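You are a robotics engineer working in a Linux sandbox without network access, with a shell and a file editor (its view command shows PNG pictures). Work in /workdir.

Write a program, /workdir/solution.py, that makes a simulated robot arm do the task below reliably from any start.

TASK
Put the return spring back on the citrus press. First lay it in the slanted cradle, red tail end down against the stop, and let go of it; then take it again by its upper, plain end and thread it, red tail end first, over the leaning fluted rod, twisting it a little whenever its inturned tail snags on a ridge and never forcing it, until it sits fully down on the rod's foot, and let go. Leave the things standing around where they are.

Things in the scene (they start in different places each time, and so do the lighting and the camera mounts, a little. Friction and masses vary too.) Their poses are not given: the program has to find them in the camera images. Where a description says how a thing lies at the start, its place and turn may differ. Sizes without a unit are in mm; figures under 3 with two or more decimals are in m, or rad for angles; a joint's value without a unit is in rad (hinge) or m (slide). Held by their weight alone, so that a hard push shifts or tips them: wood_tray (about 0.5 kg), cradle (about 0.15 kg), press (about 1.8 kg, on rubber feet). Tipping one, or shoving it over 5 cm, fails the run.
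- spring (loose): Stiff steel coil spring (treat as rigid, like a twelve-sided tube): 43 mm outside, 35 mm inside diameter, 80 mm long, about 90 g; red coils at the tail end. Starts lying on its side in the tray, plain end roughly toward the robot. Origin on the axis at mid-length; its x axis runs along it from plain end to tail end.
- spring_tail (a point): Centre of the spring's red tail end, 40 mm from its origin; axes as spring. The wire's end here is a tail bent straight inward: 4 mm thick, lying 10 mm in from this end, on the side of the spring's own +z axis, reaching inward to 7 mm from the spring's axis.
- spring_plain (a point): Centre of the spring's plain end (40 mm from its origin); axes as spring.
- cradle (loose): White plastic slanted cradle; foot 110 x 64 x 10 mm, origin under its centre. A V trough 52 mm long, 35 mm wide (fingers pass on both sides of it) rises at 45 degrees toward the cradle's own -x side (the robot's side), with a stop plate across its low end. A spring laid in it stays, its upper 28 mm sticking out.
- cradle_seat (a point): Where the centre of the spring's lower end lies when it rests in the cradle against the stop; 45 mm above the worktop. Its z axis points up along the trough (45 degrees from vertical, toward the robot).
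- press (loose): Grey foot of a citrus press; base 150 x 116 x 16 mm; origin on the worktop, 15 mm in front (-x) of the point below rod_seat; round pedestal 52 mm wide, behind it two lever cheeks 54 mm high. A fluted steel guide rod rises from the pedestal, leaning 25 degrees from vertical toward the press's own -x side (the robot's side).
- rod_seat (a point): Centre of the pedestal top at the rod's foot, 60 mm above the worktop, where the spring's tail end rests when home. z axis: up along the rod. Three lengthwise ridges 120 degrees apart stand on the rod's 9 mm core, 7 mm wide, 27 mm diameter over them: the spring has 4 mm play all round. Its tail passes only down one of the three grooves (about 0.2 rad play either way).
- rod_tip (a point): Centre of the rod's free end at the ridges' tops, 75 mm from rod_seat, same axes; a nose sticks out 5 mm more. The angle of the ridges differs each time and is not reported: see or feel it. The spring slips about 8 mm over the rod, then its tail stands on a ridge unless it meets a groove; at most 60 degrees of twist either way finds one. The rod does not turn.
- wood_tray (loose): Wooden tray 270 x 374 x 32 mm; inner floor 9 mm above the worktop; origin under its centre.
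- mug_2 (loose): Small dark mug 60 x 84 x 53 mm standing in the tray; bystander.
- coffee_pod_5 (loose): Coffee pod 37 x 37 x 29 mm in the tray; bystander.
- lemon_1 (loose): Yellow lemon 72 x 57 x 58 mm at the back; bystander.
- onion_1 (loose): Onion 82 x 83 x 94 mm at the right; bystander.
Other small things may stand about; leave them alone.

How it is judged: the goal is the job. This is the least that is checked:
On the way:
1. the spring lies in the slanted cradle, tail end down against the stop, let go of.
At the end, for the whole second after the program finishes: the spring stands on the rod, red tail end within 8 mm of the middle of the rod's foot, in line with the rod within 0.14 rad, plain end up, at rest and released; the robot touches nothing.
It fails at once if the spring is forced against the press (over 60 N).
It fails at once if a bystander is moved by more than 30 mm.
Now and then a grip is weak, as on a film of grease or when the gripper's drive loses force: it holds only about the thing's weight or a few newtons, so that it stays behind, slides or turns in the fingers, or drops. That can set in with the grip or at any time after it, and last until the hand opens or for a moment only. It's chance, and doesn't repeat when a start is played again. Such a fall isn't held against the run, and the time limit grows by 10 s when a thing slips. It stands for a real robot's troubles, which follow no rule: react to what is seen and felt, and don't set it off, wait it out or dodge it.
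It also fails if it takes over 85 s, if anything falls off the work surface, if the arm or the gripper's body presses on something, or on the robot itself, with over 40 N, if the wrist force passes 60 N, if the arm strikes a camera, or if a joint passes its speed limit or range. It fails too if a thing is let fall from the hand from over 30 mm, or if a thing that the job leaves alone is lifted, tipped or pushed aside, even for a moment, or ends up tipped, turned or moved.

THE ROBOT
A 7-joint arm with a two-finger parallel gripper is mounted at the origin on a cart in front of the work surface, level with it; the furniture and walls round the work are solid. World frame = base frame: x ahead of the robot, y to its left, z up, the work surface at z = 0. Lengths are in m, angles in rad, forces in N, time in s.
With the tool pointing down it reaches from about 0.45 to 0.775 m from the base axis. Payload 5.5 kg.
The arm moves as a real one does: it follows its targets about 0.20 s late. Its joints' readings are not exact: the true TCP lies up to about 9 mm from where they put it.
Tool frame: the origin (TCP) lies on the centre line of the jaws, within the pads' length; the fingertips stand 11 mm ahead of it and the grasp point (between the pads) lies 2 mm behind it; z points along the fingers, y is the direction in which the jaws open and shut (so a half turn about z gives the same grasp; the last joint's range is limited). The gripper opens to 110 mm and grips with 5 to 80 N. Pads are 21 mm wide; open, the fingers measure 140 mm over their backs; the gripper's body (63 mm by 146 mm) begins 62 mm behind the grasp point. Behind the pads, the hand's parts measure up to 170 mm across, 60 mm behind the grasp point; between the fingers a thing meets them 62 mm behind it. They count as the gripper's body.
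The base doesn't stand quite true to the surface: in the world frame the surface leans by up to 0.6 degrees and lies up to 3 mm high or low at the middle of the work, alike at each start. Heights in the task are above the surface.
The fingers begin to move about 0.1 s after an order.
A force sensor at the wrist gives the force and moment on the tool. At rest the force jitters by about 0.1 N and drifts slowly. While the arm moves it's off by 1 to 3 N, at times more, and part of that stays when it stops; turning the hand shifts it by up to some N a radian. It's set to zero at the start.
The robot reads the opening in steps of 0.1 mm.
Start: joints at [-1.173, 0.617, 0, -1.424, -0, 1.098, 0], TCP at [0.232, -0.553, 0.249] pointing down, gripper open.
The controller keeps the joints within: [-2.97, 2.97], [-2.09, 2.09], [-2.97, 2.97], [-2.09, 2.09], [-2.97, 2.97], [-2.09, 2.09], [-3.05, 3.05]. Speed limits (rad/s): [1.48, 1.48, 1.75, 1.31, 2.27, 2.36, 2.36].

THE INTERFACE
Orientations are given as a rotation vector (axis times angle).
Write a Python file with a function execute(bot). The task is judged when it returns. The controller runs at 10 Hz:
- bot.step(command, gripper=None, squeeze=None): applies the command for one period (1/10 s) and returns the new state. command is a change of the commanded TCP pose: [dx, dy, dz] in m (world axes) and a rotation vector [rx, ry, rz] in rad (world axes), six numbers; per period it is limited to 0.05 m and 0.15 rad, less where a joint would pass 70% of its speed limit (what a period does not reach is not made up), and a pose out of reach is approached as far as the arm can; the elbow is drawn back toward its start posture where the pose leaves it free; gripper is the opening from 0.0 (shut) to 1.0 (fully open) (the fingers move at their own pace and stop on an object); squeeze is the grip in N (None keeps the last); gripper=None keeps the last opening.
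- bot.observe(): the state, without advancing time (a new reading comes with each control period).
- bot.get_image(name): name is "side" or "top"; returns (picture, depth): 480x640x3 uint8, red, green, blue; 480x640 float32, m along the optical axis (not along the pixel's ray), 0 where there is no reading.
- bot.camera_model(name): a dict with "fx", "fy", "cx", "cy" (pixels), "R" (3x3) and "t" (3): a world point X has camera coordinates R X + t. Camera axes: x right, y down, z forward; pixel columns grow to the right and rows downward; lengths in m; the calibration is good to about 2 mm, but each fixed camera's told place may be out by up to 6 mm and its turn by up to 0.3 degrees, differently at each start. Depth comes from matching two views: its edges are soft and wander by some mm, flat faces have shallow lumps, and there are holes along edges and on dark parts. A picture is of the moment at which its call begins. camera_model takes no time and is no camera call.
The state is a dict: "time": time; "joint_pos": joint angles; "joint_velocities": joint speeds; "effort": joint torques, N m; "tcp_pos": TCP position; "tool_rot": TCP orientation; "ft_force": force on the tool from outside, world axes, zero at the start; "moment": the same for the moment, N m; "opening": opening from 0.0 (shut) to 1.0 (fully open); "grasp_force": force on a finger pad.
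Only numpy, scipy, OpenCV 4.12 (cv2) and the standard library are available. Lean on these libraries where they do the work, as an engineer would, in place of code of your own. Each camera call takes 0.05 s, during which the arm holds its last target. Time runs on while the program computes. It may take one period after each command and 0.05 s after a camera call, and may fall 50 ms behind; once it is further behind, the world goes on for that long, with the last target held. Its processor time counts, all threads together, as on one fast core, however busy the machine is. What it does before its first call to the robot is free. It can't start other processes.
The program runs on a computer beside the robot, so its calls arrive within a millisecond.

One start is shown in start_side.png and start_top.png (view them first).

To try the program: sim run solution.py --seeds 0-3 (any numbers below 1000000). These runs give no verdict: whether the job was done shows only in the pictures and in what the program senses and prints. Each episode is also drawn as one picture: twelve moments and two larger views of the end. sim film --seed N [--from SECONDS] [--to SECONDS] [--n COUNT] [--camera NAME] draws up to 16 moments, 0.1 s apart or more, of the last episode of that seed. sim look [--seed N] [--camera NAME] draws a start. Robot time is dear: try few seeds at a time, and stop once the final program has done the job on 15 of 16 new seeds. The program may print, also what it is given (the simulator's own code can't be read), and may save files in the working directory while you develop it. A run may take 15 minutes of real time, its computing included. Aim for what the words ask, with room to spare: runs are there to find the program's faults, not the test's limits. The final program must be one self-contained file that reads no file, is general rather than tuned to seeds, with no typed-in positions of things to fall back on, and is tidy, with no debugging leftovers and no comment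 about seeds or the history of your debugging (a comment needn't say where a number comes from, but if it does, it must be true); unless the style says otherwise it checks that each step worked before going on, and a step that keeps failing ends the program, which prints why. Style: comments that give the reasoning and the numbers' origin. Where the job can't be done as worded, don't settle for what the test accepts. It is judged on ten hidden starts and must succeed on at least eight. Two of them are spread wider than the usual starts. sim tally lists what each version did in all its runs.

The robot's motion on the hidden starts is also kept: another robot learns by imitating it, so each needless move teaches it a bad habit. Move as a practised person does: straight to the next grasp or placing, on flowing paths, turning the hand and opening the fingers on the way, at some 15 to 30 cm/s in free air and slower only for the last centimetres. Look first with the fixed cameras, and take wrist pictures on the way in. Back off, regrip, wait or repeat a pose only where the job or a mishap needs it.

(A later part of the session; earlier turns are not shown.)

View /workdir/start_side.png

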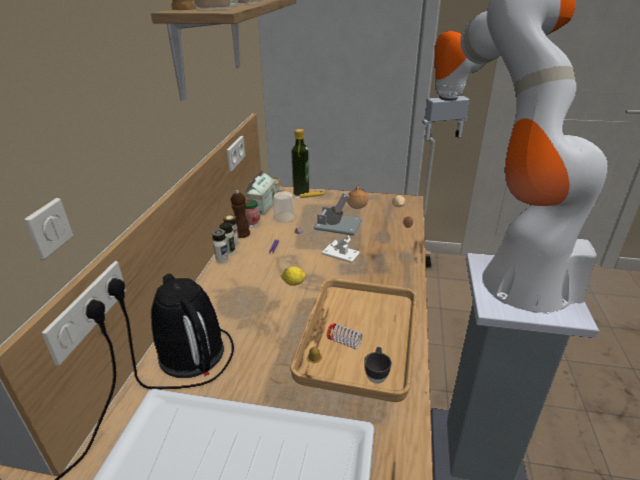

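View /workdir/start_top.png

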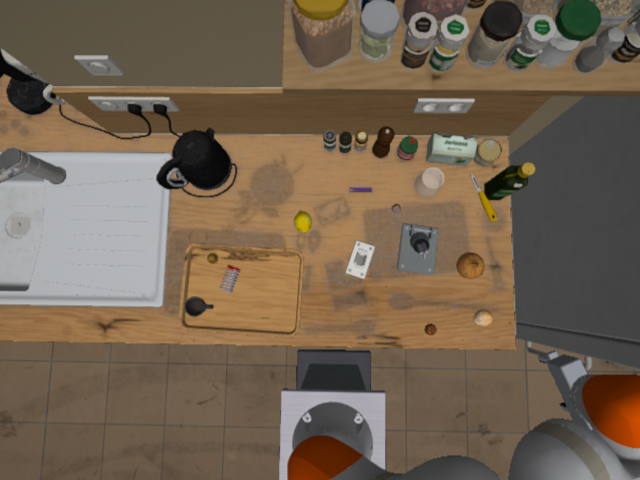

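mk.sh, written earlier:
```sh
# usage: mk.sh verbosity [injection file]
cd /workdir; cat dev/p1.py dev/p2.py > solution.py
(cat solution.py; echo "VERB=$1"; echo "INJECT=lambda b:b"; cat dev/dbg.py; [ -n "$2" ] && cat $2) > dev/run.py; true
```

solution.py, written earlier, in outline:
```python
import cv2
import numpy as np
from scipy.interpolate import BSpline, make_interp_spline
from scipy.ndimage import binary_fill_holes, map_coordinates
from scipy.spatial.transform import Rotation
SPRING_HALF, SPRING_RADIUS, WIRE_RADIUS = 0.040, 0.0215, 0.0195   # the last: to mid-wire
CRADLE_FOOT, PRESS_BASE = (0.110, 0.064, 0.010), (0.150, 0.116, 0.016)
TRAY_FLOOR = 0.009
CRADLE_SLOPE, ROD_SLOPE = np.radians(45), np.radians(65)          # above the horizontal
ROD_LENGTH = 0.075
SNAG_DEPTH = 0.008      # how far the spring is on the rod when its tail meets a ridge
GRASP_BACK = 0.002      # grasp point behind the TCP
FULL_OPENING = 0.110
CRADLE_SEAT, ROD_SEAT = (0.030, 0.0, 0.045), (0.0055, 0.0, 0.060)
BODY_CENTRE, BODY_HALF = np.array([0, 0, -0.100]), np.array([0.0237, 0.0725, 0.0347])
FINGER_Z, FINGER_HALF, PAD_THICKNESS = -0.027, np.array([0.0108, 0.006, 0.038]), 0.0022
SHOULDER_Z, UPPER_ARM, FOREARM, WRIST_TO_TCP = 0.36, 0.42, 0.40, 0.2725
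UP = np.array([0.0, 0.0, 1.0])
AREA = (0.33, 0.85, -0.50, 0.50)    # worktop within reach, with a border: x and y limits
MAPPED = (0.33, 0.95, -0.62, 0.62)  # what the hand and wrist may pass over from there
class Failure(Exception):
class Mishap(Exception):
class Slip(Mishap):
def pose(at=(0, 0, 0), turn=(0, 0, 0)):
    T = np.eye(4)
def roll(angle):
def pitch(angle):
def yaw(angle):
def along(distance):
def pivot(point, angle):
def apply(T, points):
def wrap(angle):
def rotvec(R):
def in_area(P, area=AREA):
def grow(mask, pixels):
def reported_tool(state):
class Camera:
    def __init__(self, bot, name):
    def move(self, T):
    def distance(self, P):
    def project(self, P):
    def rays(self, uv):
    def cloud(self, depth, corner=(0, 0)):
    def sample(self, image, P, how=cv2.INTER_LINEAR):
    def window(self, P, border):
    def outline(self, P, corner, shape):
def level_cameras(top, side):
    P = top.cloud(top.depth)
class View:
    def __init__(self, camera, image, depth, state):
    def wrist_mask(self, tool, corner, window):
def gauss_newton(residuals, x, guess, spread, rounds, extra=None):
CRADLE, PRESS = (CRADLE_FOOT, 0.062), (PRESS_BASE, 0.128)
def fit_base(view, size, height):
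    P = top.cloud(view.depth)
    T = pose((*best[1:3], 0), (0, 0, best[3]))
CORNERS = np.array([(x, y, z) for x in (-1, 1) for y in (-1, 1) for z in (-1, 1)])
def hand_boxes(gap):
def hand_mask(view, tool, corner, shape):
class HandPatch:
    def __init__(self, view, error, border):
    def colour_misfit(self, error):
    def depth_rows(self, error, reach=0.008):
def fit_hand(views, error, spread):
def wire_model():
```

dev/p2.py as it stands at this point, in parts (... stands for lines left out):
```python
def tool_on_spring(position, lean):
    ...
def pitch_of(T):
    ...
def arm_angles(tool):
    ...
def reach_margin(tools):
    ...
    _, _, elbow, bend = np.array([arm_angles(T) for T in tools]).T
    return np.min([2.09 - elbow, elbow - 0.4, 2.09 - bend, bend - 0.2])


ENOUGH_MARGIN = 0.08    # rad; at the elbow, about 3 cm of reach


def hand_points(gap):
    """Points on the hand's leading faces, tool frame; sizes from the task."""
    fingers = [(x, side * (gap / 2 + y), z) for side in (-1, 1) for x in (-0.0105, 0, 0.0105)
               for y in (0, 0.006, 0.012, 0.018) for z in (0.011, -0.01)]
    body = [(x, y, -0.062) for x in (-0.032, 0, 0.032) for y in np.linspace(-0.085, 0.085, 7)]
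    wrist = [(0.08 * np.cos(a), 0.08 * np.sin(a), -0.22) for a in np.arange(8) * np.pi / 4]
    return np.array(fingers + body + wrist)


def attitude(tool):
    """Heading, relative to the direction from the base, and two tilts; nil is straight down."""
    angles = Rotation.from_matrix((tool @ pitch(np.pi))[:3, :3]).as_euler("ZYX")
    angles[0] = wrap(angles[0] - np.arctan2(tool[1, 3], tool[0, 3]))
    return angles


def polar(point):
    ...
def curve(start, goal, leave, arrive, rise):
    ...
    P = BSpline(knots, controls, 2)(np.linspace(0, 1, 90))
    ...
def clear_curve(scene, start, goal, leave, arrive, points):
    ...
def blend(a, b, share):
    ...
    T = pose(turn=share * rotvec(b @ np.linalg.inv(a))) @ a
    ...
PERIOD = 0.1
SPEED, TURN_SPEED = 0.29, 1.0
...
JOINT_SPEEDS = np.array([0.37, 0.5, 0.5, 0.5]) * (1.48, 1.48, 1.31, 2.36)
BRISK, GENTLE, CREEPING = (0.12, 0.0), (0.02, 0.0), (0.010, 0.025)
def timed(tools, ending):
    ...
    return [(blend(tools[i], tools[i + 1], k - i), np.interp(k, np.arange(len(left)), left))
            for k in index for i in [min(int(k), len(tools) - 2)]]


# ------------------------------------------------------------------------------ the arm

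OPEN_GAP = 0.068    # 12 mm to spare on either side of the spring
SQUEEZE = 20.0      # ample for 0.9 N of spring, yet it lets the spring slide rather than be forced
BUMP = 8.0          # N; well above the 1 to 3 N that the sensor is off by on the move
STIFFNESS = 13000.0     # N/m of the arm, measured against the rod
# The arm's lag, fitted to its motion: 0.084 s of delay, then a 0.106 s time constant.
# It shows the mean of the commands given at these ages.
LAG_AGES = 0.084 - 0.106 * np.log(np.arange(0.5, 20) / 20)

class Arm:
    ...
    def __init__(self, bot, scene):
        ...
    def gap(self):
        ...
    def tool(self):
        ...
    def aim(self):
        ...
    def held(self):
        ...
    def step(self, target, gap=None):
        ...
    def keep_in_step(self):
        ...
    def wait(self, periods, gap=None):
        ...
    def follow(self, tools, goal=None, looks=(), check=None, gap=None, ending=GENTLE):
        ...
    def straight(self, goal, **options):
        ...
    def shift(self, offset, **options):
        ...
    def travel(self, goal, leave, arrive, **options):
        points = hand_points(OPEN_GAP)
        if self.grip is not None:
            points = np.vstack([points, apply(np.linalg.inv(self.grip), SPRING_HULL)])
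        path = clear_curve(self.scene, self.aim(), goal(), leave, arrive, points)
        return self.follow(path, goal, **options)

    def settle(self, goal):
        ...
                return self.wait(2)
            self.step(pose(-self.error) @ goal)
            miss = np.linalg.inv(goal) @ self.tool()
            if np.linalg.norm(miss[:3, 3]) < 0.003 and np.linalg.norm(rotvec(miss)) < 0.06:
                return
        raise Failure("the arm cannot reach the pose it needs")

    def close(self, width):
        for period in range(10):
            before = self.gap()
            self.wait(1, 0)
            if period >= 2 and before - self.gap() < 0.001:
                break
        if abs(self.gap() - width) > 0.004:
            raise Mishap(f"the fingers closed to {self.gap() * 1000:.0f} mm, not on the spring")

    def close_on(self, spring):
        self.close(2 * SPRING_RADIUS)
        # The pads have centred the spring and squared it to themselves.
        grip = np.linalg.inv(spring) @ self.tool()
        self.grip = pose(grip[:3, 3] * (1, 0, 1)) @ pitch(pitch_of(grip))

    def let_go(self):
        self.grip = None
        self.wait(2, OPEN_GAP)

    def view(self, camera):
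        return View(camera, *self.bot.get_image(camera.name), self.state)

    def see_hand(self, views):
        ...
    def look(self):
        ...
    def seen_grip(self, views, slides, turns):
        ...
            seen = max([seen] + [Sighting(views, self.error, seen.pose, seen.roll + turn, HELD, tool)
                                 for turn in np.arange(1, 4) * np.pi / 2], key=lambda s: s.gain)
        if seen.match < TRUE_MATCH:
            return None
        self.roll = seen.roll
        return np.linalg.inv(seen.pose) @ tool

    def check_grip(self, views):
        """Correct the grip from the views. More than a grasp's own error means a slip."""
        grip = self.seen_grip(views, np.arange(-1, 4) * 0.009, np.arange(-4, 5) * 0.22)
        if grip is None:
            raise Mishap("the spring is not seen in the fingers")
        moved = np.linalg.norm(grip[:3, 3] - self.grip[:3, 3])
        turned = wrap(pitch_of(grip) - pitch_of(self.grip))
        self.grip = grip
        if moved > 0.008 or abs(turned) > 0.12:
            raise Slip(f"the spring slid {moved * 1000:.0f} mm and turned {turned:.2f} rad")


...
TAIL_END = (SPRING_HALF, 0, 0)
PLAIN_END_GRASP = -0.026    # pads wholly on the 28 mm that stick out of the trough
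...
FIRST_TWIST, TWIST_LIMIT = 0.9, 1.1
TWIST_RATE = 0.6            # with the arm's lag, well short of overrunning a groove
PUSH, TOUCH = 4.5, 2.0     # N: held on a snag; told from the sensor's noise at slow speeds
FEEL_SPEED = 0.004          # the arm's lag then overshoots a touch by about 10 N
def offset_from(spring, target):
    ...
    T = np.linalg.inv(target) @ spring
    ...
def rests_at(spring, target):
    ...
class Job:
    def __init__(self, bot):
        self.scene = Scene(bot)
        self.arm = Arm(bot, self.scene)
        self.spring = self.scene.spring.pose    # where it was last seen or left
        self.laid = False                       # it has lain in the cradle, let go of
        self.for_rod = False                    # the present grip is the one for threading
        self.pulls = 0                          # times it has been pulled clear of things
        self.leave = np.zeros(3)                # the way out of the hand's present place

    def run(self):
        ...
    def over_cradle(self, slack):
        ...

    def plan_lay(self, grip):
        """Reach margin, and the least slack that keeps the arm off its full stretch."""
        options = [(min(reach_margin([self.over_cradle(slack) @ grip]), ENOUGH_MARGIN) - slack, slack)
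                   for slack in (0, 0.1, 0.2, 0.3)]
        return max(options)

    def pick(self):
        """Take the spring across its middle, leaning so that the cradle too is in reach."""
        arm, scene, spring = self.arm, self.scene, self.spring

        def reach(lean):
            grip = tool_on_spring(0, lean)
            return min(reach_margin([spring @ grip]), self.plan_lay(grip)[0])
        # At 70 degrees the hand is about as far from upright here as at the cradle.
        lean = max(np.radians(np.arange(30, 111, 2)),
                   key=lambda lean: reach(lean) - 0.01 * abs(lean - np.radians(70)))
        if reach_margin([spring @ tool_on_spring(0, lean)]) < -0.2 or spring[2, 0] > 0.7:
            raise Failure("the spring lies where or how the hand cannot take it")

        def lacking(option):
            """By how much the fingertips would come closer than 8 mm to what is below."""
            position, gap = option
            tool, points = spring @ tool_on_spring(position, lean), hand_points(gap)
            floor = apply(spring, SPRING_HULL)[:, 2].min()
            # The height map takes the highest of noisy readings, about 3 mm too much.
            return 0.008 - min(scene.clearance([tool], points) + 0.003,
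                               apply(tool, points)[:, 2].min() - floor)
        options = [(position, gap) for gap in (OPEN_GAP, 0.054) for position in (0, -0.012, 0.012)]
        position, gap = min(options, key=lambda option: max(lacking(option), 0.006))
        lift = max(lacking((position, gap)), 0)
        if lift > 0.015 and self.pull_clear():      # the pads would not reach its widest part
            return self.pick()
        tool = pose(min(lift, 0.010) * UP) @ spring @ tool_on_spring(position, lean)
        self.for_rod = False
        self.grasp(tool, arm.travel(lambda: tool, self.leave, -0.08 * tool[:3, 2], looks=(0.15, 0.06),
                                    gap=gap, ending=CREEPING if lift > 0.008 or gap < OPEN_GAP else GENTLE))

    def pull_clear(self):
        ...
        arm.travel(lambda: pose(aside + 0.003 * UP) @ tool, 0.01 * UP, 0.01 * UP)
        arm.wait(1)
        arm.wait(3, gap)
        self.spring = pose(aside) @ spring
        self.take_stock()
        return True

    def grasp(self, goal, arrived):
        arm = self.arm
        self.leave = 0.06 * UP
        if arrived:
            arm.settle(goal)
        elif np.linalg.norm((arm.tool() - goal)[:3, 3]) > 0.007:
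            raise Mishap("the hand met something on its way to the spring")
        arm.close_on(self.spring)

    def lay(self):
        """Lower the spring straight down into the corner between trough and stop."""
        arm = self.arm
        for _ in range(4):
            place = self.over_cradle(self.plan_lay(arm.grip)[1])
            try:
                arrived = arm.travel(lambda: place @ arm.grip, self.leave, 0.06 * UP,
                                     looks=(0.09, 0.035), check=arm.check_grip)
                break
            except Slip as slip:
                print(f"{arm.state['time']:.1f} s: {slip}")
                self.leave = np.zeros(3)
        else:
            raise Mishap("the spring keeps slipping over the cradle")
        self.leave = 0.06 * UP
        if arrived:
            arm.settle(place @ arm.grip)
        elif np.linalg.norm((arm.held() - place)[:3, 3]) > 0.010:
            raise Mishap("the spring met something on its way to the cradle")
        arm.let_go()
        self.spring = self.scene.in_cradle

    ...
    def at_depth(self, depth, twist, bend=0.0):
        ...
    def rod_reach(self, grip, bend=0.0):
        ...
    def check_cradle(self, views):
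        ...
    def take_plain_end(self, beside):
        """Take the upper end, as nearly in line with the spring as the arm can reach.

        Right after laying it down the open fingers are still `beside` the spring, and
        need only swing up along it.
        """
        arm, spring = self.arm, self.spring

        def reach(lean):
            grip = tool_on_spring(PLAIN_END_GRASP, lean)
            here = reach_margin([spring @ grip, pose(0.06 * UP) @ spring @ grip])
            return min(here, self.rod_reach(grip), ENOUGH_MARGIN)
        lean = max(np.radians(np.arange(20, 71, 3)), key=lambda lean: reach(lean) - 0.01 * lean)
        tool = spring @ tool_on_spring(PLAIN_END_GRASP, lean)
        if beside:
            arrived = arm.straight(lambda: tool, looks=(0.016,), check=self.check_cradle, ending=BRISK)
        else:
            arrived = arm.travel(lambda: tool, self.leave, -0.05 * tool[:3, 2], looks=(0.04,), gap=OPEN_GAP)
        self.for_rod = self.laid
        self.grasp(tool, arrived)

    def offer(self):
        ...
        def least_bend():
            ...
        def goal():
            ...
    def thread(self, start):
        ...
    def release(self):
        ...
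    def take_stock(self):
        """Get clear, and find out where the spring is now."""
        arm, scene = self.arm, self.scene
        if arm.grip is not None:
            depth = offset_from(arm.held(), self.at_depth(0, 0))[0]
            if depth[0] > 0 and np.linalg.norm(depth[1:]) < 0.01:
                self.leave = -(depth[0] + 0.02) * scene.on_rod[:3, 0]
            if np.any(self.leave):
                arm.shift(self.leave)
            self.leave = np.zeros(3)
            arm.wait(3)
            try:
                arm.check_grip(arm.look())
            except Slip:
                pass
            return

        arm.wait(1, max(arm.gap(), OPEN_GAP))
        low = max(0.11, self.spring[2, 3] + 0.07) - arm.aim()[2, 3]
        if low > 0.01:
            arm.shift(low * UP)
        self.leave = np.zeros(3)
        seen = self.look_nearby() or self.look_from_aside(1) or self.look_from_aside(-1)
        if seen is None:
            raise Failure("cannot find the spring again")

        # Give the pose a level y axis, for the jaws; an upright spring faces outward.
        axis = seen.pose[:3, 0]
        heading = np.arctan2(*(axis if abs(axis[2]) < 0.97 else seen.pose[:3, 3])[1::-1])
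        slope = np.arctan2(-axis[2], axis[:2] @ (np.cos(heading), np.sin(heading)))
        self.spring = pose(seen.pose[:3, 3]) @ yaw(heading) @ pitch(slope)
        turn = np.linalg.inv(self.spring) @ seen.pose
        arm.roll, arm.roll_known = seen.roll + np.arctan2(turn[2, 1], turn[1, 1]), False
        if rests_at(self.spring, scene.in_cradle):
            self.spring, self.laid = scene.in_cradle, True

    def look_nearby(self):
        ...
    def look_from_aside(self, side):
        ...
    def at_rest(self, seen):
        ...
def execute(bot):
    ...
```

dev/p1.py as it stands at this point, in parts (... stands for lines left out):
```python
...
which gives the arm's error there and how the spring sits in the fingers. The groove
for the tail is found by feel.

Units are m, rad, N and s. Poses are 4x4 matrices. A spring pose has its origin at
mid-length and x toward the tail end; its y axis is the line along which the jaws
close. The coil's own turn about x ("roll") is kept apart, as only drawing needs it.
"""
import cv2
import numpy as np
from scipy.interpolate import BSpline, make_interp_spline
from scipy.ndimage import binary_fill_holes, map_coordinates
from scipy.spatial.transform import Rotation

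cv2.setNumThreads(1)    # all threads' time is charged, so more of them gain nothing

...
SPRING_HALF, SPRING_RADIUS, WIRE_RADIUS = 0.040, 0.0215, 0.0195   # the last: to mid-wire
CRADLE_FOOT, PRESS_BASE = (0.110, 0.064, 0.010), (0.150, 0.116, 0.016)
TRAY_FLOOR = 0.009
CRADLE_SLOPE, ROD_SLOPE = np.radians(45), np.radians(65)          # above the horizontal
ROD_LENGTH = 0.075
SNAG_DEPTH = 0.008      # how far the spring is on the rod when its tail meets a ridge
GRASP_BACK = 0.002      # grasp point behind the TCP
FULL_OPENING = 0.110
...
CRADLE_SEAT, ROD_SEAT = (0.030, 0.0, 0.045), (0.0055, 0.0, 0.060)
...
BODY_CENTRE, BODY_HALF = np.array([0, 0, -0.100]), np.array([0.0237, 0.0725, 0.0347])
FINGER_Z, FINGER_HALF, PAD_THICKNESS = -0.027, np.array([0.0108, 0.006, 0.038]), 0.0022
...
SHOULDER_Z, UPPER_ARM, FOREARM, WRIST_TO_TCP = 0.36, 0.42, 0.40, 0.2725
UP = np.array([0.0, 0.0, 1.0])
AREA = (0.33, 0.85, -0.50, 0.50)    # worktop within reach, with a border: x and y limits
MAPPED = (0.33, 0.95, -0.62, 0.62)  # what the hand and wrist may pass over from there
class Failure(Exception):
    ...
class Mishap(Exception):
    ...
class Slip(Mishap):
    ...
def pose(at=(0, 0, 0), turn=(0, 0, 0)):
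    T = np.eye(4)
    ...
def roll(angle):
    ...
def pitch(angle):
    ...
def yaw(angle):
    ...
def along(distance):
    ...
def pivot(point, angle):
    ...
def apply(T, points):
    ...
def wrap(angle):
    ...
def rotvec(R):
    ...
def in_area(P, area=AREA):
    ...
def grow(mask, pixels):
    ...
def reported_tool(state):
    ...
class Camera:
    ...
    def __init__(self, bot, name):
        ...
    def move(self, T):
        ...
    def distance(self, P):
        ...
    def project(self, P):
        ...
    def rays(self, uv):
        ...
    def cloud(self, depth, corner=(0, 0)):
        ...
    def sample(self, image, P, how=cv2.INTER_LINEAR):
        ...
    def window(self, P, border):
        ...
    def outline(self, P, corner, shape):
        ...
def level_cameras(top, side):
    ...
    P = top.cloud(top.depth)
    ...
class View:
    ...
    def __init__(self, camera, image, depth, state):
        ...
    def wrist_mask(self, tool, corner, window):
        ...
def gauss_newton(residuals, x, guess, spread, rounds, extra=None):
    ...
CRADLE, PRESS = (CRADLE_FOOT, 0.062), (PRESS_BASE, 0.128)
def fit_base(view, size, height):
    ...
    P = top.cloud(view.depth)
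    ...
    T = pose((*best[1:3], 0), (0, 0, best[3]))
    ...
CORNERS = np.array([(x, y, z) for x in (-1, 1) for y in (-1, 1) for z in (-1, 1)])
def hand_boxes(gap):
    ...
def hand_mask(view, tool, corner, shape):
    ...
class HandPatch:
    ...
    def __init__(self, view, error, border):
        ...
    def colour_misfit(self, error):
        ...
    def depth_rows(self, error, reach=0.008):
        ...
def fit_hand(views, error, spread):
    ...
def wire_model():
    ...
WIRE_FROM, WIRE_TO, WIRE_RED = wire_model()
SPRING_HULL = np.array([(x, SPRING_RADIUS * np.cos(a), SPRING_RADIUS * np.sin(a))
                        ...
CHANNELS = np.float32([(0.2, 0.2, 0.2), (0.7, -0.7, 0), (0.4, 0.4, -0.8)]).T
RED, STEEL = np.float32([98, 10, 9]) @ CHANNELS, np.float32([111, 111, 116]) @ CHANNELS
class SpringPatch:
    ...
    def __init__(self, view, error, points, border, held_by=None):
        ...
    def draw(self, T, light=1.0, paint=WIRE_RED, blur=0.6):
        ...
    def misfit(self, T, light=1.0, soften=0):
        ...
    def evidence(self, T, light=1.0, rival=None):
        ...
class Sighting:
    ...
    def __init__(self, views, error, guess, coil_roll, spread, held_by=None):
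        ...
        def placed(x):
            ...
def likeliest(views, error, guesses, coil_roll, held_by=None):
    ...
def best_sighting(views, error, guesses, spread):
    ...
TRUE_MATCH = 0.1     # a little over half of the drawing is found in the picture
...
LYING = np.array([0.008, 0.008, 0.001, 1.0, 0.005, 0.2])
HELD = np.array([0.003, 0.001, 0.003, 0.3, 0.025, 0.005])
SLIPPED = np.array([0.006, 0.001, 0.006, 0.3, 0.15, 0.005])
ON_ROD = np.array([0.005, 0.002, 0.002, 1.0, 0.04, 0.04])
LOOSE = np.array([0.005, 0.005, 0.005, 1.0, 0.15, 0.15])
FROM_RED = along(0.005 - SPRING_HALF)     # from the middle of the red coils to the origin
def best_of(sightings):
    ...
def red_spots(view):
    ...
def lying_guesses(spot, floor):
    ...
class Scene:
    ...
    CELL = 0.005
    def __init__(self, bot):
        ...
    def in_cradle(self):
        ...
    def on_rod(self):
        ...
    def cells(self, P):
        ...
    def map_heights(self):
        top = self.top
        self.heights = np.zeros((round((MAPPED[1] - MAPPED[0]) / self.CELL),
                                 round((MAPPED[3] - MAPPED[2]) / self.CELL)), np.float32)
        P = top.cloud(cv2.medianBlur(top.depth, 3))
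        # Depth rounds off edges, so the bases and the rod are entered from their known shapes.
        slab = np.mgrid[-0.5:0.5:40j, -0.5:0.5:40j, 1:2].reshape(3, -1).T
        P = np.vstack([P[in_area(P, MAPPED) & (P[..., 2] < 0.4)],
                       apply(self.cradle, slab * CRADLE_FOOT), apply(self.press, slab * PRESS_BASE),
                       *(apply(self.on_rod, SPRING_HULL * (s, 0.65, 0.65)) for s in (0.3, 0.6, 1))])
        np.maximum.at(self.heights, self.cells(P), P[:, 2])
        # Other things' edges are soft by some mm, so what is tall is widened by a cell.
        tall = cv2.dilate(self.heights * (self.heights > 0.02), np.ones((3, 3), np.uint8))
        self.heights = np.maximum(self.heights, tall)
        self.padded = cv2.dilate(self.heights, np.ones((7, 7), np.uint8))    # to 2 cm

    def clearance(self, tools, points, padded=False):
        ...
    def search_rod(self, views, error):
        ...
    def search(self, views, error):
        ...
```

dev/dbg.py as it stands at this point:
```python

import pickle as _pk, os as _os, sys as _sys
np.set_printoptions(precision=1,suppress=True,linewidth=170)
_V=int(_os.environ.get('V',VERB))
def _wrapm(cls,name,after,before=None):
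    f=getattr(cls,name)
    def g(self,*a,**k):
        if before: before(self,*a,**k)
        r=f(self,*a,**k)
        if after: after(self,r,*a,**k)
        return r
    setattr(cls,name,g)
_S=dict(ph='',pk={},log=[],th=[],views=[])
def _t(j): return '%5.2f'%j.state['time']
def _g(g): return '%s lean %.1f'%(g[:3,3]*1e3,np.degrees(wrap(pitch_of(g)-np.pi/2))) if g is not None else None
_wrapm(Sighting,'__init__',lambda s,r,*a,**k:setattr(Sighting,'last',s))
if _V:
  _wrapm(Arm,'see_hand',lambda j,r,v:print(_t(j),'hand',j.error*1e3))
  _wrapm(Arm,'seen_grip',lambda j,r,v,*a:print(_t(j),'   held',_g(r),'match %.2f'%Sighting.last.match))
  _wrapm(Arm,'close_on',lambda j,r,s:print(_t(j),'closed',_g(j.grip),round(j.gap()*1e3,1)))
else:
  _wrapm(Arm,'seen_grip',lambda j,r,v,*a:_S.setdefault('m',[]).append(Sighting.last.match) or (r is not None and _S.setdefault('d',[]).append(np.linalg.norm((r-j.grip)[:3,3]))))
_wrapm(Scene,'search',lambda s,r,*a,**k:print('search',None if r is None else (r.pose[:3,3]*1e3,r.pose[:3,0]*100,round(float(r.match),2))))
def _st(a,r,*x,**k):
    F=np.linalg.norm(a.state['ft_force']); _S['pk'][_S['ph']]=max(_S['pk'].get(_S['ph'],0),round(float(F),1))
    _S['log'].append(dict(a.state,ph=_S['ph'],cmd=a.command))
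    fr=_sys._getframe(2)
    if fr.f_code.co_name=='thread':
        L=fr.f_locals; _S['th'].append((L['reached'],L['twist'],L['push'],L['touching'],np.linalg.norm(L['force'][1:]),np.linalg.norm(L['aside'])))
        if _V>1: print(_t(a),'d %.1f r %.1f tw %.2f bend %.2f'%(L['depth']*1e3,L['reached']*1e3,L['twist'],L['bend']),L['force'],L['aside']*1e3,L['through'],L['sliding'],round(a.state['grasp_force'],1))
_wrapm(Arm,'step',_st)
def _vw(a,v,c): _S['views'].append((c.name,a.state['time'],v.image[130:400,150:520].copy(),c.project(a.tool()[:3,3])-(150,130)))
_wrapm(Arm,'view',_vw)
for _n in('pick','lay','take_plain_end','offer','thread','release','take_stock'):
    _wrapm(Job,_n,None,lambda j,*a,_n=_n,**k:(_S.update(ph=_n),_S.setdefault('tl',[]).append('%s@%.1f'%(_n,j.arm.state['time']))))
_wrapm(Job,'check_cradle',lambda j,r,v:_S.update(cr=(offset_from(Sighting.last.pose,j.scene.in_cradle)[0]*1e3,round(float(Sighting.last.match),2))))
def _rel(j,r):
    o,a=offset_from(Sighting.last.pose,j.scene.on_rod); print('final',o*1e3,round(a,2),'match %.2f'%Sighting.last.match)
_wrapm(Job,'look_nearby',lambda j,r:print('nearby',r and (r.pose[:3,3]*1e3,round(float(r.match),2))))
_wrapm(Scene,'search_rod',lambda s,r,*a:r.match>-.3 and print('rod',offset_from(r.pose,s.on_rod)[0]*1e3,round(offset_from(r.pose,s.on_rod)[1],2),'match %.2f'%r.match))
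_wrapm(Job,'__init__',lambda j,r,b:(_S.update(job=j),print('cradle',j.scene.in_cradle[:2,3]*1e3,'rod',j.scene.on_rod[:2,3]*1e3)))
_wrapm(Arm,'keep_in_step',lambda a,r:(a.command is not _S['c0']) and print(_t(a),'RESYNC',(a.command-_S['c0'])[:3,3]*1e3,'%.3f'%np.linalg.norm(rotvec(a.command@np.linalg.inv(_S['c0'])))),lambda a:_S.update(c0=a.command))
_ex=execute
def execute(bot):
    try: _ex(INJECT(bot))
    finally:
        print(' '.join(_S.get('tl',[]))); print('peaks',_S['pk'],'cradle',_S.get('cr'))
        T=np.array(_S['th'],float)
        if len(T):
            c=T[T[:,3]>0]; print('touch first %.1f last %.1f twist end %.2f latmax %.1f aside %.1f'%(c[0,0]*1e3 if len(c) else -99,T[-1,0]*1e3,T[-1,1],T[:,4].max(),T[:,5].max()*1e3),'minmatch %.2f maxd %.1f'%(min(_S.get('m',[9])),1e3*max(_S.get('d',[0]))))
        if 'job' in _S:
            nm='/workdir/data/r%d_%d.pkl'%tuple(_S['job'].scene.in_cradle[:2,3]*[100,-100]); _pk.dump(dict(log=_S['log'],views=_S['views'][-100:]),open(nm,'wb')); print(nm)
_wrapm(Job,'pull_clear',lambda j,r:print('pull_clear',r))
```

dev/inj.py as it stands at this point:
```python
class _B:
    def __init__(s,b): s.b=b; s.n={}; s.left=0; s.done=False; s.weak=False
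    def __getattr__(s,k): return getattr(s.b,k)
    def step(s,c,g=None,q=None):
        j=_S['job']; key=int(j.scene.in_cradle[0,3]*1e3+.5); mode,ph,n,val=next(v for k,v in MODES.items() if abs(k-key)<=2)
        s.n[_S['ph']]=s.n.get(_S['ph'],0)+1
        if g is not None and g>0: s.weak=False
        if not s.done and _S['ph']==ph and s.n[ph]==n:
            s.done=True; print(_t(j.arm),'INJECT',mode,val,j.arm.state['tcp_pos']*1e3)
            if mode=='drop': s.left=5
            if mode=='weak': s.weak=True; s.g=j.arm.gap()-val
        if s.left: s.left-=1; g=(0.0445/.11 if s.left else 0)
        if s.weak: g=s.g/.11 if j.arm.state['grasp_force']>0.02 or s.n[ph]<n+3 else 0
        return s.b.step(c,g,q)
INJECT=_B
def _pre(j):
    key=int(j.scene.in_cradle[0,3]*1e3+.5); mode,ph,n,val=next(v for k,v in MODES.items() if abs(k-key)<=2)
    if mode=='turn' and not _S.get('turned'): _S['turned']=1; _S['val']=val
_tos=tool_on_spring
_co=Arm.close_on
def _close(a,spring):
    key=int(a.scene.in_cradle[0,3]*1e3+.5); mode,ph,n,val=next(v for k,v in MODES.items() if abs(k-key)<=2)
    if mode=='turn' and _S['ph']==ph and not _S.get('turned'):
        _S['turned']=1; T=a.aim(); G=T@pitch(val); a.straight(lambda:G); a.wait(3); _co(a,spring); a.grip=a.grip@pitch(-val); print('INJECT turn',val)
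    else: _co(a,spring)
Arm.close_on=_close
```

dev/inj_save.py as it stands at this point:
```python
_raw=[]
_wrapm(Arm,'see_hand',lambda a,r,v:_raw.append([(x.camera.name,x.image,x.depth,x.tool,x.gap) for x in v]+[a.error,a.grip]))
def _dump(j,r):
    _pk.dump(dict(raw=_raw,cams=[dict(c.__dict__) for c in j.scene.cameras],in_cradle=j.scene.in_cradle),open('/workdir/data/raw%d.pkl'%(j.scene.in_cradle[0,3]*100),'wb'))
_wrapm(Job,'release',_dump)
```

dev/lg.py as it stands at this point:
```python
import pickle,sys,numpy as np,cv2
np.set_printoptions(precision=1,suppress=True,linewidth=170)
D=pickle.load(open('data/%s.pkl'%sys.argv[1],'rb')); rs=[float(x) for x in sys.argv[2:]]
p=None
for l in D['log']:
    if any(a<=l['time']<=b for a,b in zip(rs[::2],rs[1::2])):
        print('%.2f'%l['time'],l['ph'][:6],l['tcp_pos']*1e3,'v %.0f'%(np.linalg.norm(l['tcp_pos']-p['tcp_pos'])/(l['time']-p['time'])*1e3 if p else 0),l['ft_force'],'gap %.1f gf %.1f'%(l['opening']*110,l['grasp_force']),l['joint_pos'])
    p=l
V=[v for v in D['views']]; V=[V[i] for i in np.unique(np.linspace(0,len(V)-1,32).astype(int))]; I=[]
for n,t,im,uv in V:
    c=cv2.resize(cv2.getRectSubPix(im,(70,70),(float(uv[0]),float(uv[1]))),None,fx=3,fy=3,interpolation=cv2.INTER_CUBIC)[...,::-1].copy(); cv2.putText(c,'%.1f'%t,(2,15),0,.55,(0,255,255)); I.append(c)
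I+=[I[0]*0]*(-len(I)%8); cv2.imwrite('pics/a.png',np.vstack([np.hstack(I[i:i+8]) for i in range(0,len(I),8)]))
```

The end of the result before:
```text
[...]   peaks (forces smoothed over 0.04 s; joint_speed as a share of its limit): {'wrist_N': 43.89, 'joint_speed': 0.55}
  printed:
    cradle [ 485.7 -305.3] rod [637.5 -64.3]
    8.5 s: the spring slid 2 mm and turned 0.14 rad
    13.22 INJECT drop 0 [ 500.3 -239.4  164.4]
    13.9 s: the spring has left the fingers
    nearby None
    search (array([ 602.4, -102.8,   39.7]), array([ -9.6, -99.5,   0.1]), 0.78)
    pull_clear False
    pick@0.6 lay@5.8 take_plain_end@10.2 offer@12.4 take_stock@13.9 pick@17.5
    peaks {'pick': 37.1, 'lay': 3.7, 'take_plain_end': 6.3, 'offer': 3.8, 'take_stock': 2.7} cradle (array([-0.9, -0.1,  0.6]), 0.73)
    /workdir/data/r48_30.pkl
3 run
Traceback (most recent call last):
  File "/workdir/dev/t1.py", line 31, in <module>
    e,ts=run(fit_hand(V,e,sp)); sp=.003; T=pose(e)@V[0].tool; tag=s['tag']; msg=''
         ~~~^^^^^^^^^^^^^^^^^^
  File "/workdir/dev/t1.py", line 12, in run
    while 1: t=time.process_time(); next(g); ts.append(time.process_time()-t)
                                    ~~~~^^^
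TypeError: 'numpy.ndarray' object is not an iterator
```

```bash
cd /workdir; python3 - <<'E'
s=open('dev/p2.py').read()
def rep(a,b):
    global s
    assert a in s,a
    s=s.replace(a,b)
a=s.index("def hand_points");b=s.index("def attitude")
s=s[:a]+'''def finger_points(gap):
    """Points on the fingertips, tool frame, with 3 mm to spare behind the fingers' backs."""
    return np.array([(x, side * (gap / 2 + y), z) for side in (-1, 1) for x in (-0.0105, 0, 0.0105)
                     for y in (0, 0.006, 0.012, 0.018) for z in (0.011, -0.01)])


# Points on the hand's body, at its largest sizes from the task, and round the wrist.
BODY_POINTS = np.array(
    [(x, y, -0.062) for x in np.linspace(-0.032, 0.032, 6) for y in np.linspace(-0.085, 0.085, 15)]
    + [(x, y, z) for x in (-0.032, 0.032) for y in np.linspace(-0.073, 0.073, 11) for z in (-0.1, -0.135)]
    + [(0.08 * np.cos(a), 0.08 * np.sin(a), -0.22) for a in np.arange(12) * np.pi / 6])


'''+s[b:]
rep("        points = hand_points(OPEN_GAP)\n","        points = np.vstack([BODY_POINTS, finger_points(max(self.gap(), OPEN_GAP))])\n")
a=s.index("    def pick(self)");b=s.index("    def grasp(")
s=s[:a]+'''    def lift_needed(self, tool, gap):
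        """By how much a grasp of the lying spring must be raised for the fingertips to stay
        8 mm above what is below them; infinite if the hand's body would meet something."""
        scene, points = self.scene, finger_points(gap)
        way_in = [tool @ pose(-back * UP) for back in (0, 0.03, 0.06)]
        if scene.clearance(way_in, BODY_POINTS) < 0.008:
            return np.inf
        floor = apply(self.spring, SPRING_HULL)[:, 2].min()
        # The height map keeps the highest of noisy readings, about 3 mm too much.
        room = min(scene.clearance(way_in, points) + 0.003, apply(tool, points)[:, 2].min() - floor)
        return max(0.008 - room, 0)

    def reach_for(self, tool, gap, cramped):
        arrived = self.arm.travel(lambda: tool, self.leave, -0.08 * tool[:3, 2], looks=(0.15, 0.06),
                                  gap=gap, ending=CREEPING if cramped else GENTLE)
        self.arrive(tool, arrived)

    def pick(self):
        """Take the spring across its middle, leaning so that the cradle too is in reach."""
        if self.spring[2, 0] > 0.7:
            raise Failure("the spring stands on its plain end, and the hand cannot turn it over")

        def merit(lean):
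            grip = tool_on_spring(0, lean)
            margin = min(reach_margin([self.spring @ grip]), self.plan_lay(grip)[0])
            # At 70 degrees the hand is about as far from upright here as at the cradle.
            return margin - 0.01 * abs(lean - np.radians(70))

        self.for_rod = False
        for lean in sorted(np.radians(np.arange(30, 111, 2)), key=merit, reverse=True):
            if merit(lean) < -0.35:
                break
            # The pads reach 13 mm past the grasp point, so 10 mm up they still hold.
            for most in (0.006, 0.013):
                for gap, position in product((OPEN_GAP, NARROW_GAP), (0, -0.012, 0.012)):
                    tool = self.spring @ tool_on_spring(position, lean)
                    lift = self.lift_needed(tool, gap)
                    if lift < most:
                        self.reach_for(pose(min(lift, 0.010) * UP) @ tool, gap,
                                       cramped=lift > 0.006 or gap < OPEN_GAP)
                        return self.arm.close_on(self.spring, 2 * SPRING_RADIUS)
        self.move_to_tray()
        raise Mishap("the spring lay too close to other things, and is back in the tray")

    def move_to_tray(self):
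        """Take a fallen spring in whatever way there is room for, and put it where it began."""
        arm, spring = self.arm, self.spring
        home = pose(0.004 * UP) @ self.scene.spring.pose
        across = [(tool_on_spring(position, lean), NARROW_GAP, 2 * SPRING_RADIUS)
                  for lean in np.radians(np.arange(60, 131, 10)) for position in (0, -0.02, 0.02)]
        # By its two ends, at the top of the coil, the fingers stay above the tray's rim.
        endwise = [(roll(tilt) @ pose(0.020 * UP) @ yaw(turn) @ pitch(np.pi), 0.100, 2 * SPRING_HALF)
                   for turn in (-np.pi / 2, np.pi / 2) for tilt in (0, -0.3, 0.3, -0.6, 0.6)]

        def cost(option):
            grip, gap, _ = option
            if reach_margin([spring @ grip, home @ grip]) < -0.15:
                return np.inf
            return self.lift_needed(spring @ grip, gap) + 0.001 * np.linalg.norm(attitude(spring @ grip))
        grip, gap, width = best = min(across + endwise, key=cost)
        if cost(best) > 0.012:
            raise Failure("the spring lies where the hand cannot take it")
        lift = pose(min(self.lift_needed(spring @ grip, gap), 0.006) * UP)
        self.reach_for(lift @ spring @ grip, gap, cramped=True)
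        arm.close_on(spring, width)
        place = home @ arm.grip
        self.arrive(place, arm.travel(lambda: place, self.leave, 0.06 * UP, looks=(0.06,), ending=CREEPING))
        arm.let_go(gap)
        self.spring = self.scene.spring.pose

'''+s[b:]
rep('''    def grasp(self, goal, arrived):
        arm = self.arm''','''    def arrive(self, goal, arrived):
        arm = self.arm''')
rep('''            raise Mishap("the hand met something on its way to the spring")
        arm.close_on(self.spring)
''','''            raise Mishap("the hand met something on its way down")
''')
rep("        self.grasp(tool, arrived)\n","        self.arrive(tool, arrived)\n        arm.close_on(spring, 2 * SPRING_RADIUS)\n")
rep("    def close(self, width):","    def close_on(self, spring, width):")
rep('''
    def close_on(self, spring):
        self.close(2 * SPRING_RADIUS)
''','')
rep('''        # The pads have centred the spring and squared it to themselves.
        grip = np.linalg.inv(spring) @ self.tool()
        self.grip = pose(grip[:3, 3] * (1, 0, 1)) @ pitch(pitch_of(grip))
''','''        self.grip = np.linalg.inv(spring) @ self.tool()
        if width < 2 * SPRING_HALF:     # the pads have centred it and squared it to themselves
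            self.grip = pose(self.grip[:3, 3] * (1, 0, 1)) @ pitch(pitch_of(self.grip))
''')
rep('''    def let_go(self):
        self.grip = None
        self.wait(2, OPEN_GAP)''','''    def let_go(self, gap=OPEN_GAP):
        self.grip = None
        self.wait(2, gap)''')
rep("SQUEEZE = 20.0 ","NARROW_GAP = 0.054  # 5 mm, for a spring that lies close to something\nSQUEEZE = 20.0 ")
rep("        self.pulls = 0                          # times it has been pulled clear of things\n","")
# held endwise after a mishap
rep('''            try:
                arm.check_grip(arm.look())
            except Slip:
                pass
''','''            if arm.gap() > 0.06:
                raise Failure("the spring, held by its ends, could not be set down in the tray")
            with suppress(Slip):    # the grip is corrected all the same
                arm.check_grip(arm.look())
''')
open('dev/p2.py','w').write(s)
s=open('dev/p1.py').read()
rep('import cv2\n','from contextlib import suppress\nfrom itertools import product\n\nimport cv2\n')
rep('''*(apply(self.on_rod, SPRING_HULL * (s, 0.65, 0.65)) for s in (0.3, 0.6, 1))])''','''*(apply(self.on_rod, SPRING_HULL * (s, 0.65, 0.65)) for s in np.arange(0.2, 1.1, 0.2))])''')
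open('dev/p1.py','w').write(s)
s=open('dev/dbg.py').read()
rep("_wrapm(Job,'pull_clear',lambda j,r:print('pull_clear',r))","_wrapm(Job,'move_to_tray',None,lambda j:print(_t(j.arm),'move_to_tray'))")
rep("lambda j,r,s:print(_t(j),'closed'","lambda j,r,*s:print(_t(j),'closed'")
open('dev/dbg.py','w').write(s)
s=open('dev/inj.py').read()
s=s.replace("def _close(a,spring)","def _close(a,*spring)").replace("_co(a,spring)","_co(a,*spring)")
open('dev/inj.py','w').write(s)
E
cat dev/inj.py > dev/i.py; echo "MODES={503:('drop','lay',6,0),454:('weak','thread',1,-.00012),486:('drop','offer',9,0),665:('weak','thread',1,-.00006)}" >> dev/i.py
cat >> dev/i.py <<'E'
_raw=[]
def _sv(a,v):
    if len(_raw)<2:
        _raw.append(dict(views=[(x.camera.name,x.image,x.depth,x.tool,x.gap) for x in v],e=a.error,grip=a.grip,roll=a.roll))
        _pk.dump(dict(raw=_raw,cams=[dict(c.__dict__) for c in a.scene.cameras]),open('/workdir/data/raw%d.pkl'%(a.scene.in_cradle[0,3]*100),'wb'))
_wrapm(Arm,'check_grip',None,_sv)
E
sh dev/mk.sh 0 dev/i.py;  sim run dev/run.py --seeds 11-14 | grep -v drawn
cat > dev/t3.py <<'E'
import sys,pickle; sys.path.insert(0,'.')
from solution import *
np.set_printoptions(precision=1,suppress=True)
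rows=[]
for nm in sys.argv[1:]:
  D=pickle.load(open('data/raw%s.pkl'%nm,'rb')); C={}
  for d in D['cams']: c=Camera.__new__(Camera); c.__dict__=d; C[c.name]=c
  for r in D['raw'][:1]:
    V=[]
    for n,im,dep,tool,gap in r['views']: v=View.__new__(View); v.__dict__=dict(camera=C[n],image=im,depth=dep,tool=tool,gap=gap); V.append(v)
    tool=pose(r['e'])@V[-1].tool; ex=tool@np.linalg.inv(r['grip']); p=SpringPatch(V[-1],r['e'],apply(ex,SPRING_HULL),8,tool); Mi=np.linalg.inv(CHANNELS); I=[p.image@Mi]
    for g,sp in((ex,HELD),(ex,SLIPPED),(ex@pitch(.22),SLIPPED),(ex@pitch(-.22),SLIPPED)):
        s=Sighting(V,r['e'],g,r['roll'],sp,tool); d=np.linalg.inv(ex)@s.pose; print(nm,d[:3,3]*1e3,'%.2f roll %.2f gain %.0f match %.2f'%(pitch_of(d),s.roll,s.gain,s.match)); I.append(p.draw(s.pose@roll(s.roll))@Mi*(.4+.6*p.used[...,None]))
    rows.append(np.hstack([cv2.resize(i,(320,320),interpolation=0) for i in I]))
cv2.imwrite('pics/a.png',np.vstack(rows)[...,::-1].clip(0,255).astype(np.uint8))
E
python3 dev/t3.py 48 50 45 66
```

View /workdir/pics/a.png

```text
seed 11: ran (42.7 s, 1.75 s of it while the program computed)
  peaks (forces smoothed over 0.04 s; joint_speed as a share of its limit): {'wrist_N': 12.9, 'joint_speed': 0.59}
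  printed:
    cradle [ 502.8 -151.2] rod [ 551.9 -300.7]
     6.18 INJECT drop 0 [548.2 240.3  68.6]
    6.8 s: the spring has left the fingers
    nearby None
    search (array([548.4, 131. ,  30.9]), array([99.9,  4.4,  2.9]), 0.89)
    10.27 move_to_tray
    21.8 s: the spring lay too close to other things, and is back in the tray
    nearby (array([537.4, 262.1,  30.8]), 0.85)
    rod [ 0.4 -0.2 -2.4] 0.01 match 0.63
    The spring is on the rod's foot.
    pick@0.6 lay@5.7 take_stock@6.8 pick@10.3 take_stock@21.8 pick@23.5 lay@26.8 take_plain_end@30.2 offer@32.0 thread@34.5 release@40.2
    peaks {'pick': 4.1, 'lay': 3.9, 'take_stock': 4.6, 'take_plain_end': 3.8, 'offer': 2.9, 'thread': 13.9, 'release': 2.7} cradle (array([ 0.6, -0. ,  1.2]), 0.47)
    touch first 8.6 last 74.9 twist end 0.10 latmax 2.0 aside 0.0 minmatch 0.32 maxd 2.3
    /workdir/data/r50_15.pkl
seed 12: ran (19.37 s, 0.42 s of it while the program computed)
  peaks (forces smoothed over 0.04 s; joint_speed as a share of its limit): {'wrist_N': 2.74, 'joint_speed': 0.5}
  printed:
    cradle [453.5 -83. ] rod [ 602.9 -177. ]
    12.93 INJECT weak -0.00012 [ 556.8 -201.   181.9]
    rod [-0.6  1.  -0.5] 0.03 match 0.92
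    The spring is on the rod's foot.
    pick@0.6 lay@5.6 take_plain_end@8.7 offer@10.2 thread@12.9 release@16.9
    peaks {'pick': 3.4, 'lay': 3.3, 'take_plain_end': 3.8, 'offer': 2.9, 'thread': 2.2, 'release': 2.4} cradle (array([-0.1, -0. ,  1. ]), 0.83)
    touch first 7.4 last 72.6 twist end 0.41 latmax 1.7 aside 0.0 minmatch 0.75 maxd 10.2
    /workdir/data/r45_8.pkl
seed 13: ran (22.14 s, 1.04 s of it while the program computed)
  peaks (forces smoothed over 0.04 s; joint_speed as a share of its limit): {'wrist_N': 3.6, 'joint_speed': 0.53}
  printed:
    cradle [ 485.7 -305.3] rod [637.5 -64.3]
    8.5 s: the spring slid 2 mm and turned 0.14 rad
    13.32 INJECT drop 0 [ 500.3 -239.3  164.4]
    14.0 s: the spring has left the fingers
    nearby None
    search (array([ 602.5, -103.7,   39.7]), array([ -9. , -99.6,  -1.4]), 0.77)
    Stopped: no clear way for the hand
    pick@0.7 lay@5.9 take_plain_end@10.3 offer@12.5 take_stock@14.0 pick@17.5 lay@20.8
    peaks {'pick': 4.9, 'lay': 3.6, 'take_plain_end': 6.6, 'offer': 4.5, 'take_stock': 3.0} cradle (array([-0.8, -0.1,  0.7]), 0.73)
    /workdir/data/r48_30.pkl
seed 14: ran (22.92 s, 0.67 s of it while the program computed)
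  peaks (forces smoothed over 0.04 s; joint_speed as a share of its limit): {'wrist_N': 4.95, 'joint_speed': 0.5}
  printed:
    cradle [ 664.8 -171.2] rod [462.8  51.1]
    15.12 INJECT weak -6e-05 [417.9  42.8 186.2]
    rod [-0.7  1.9 -1.9] 0.02 match 0.94
    The spring is on the rod's foot.
    pick@0.8 lay@6.1 take_plain_end@10.1 offer@12.3 thread@15.1 release@20.5
    peaks {'pick': 3.8, 'lay': 4.0, 'take_plain_end': 4.2, 'offer': 3.4, 'thread': 5.3, 'release': 3.0} cradle (array([-0.2, -0. ,  1.1]), 0.75)
    touch first 7.0 last 73.9 twist end 0.01 latmax 1.5 aside 0.0 minmatch 0.80 maxd 4.0
    /workdir/data/r66_17.pkl
4 run
48 [-1.5 -0.1  0.9] -0.01 roll -0.13 gain 24918 match 0.53
48 [-1.8 -0.   0.2] -0.07 roll -0.19 gain 27467 match 0.58
48 [-2.5 -0.1  4.4] 0.13 roll -0.16 gain 22268 match 0.53
48 [-1.3 -0.  -1.2] -0.16 roll -0.11 gain 29052 match 0.62
50 [-0.7 -0.1  1.6] 0.00 roll 3.94 gain 67803 match 0.54
50 [-1.  -0.1  2.5] 0.02 roll 3.94 gain 68941 match 0.55
50 [-1.2 -0.1  3.8] 0.11 roll 4.04 gain 64158 match 0.51
50 [-1.  -0.   2.5] -0.05 roll 4.06 gain 61433 match 0.45
45 [-0.6 -0.   0.8] -0.00 roll 0.21 gain 218238 match 0.99
45 [-0.6 -0.   0.8] -0.01 roll 0.20 gain 218656 match 0.99
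45 [-0.6 -0.   0.6] 0.02 roll 0.23 gain 216104 match 0.99
45 [-0.5  0.   1. ] -0.02 roll 0.32 gain 219400 match 0.98
66 [-0.2 -0.   1.5] -0.00 roll 0.09 gain 99508 match 0.86
66 [-0.3 -0.   1.6] -0.00 roll 0.08 gain 99507 match 0.86
66 [-0.4 -0.   1.5] 0.05 roll 0.08 gain 97330 match 0.85
66 [-0.3 -0.   1.5] -0.05 roll 0.12 gain 99079 match 0.83
```

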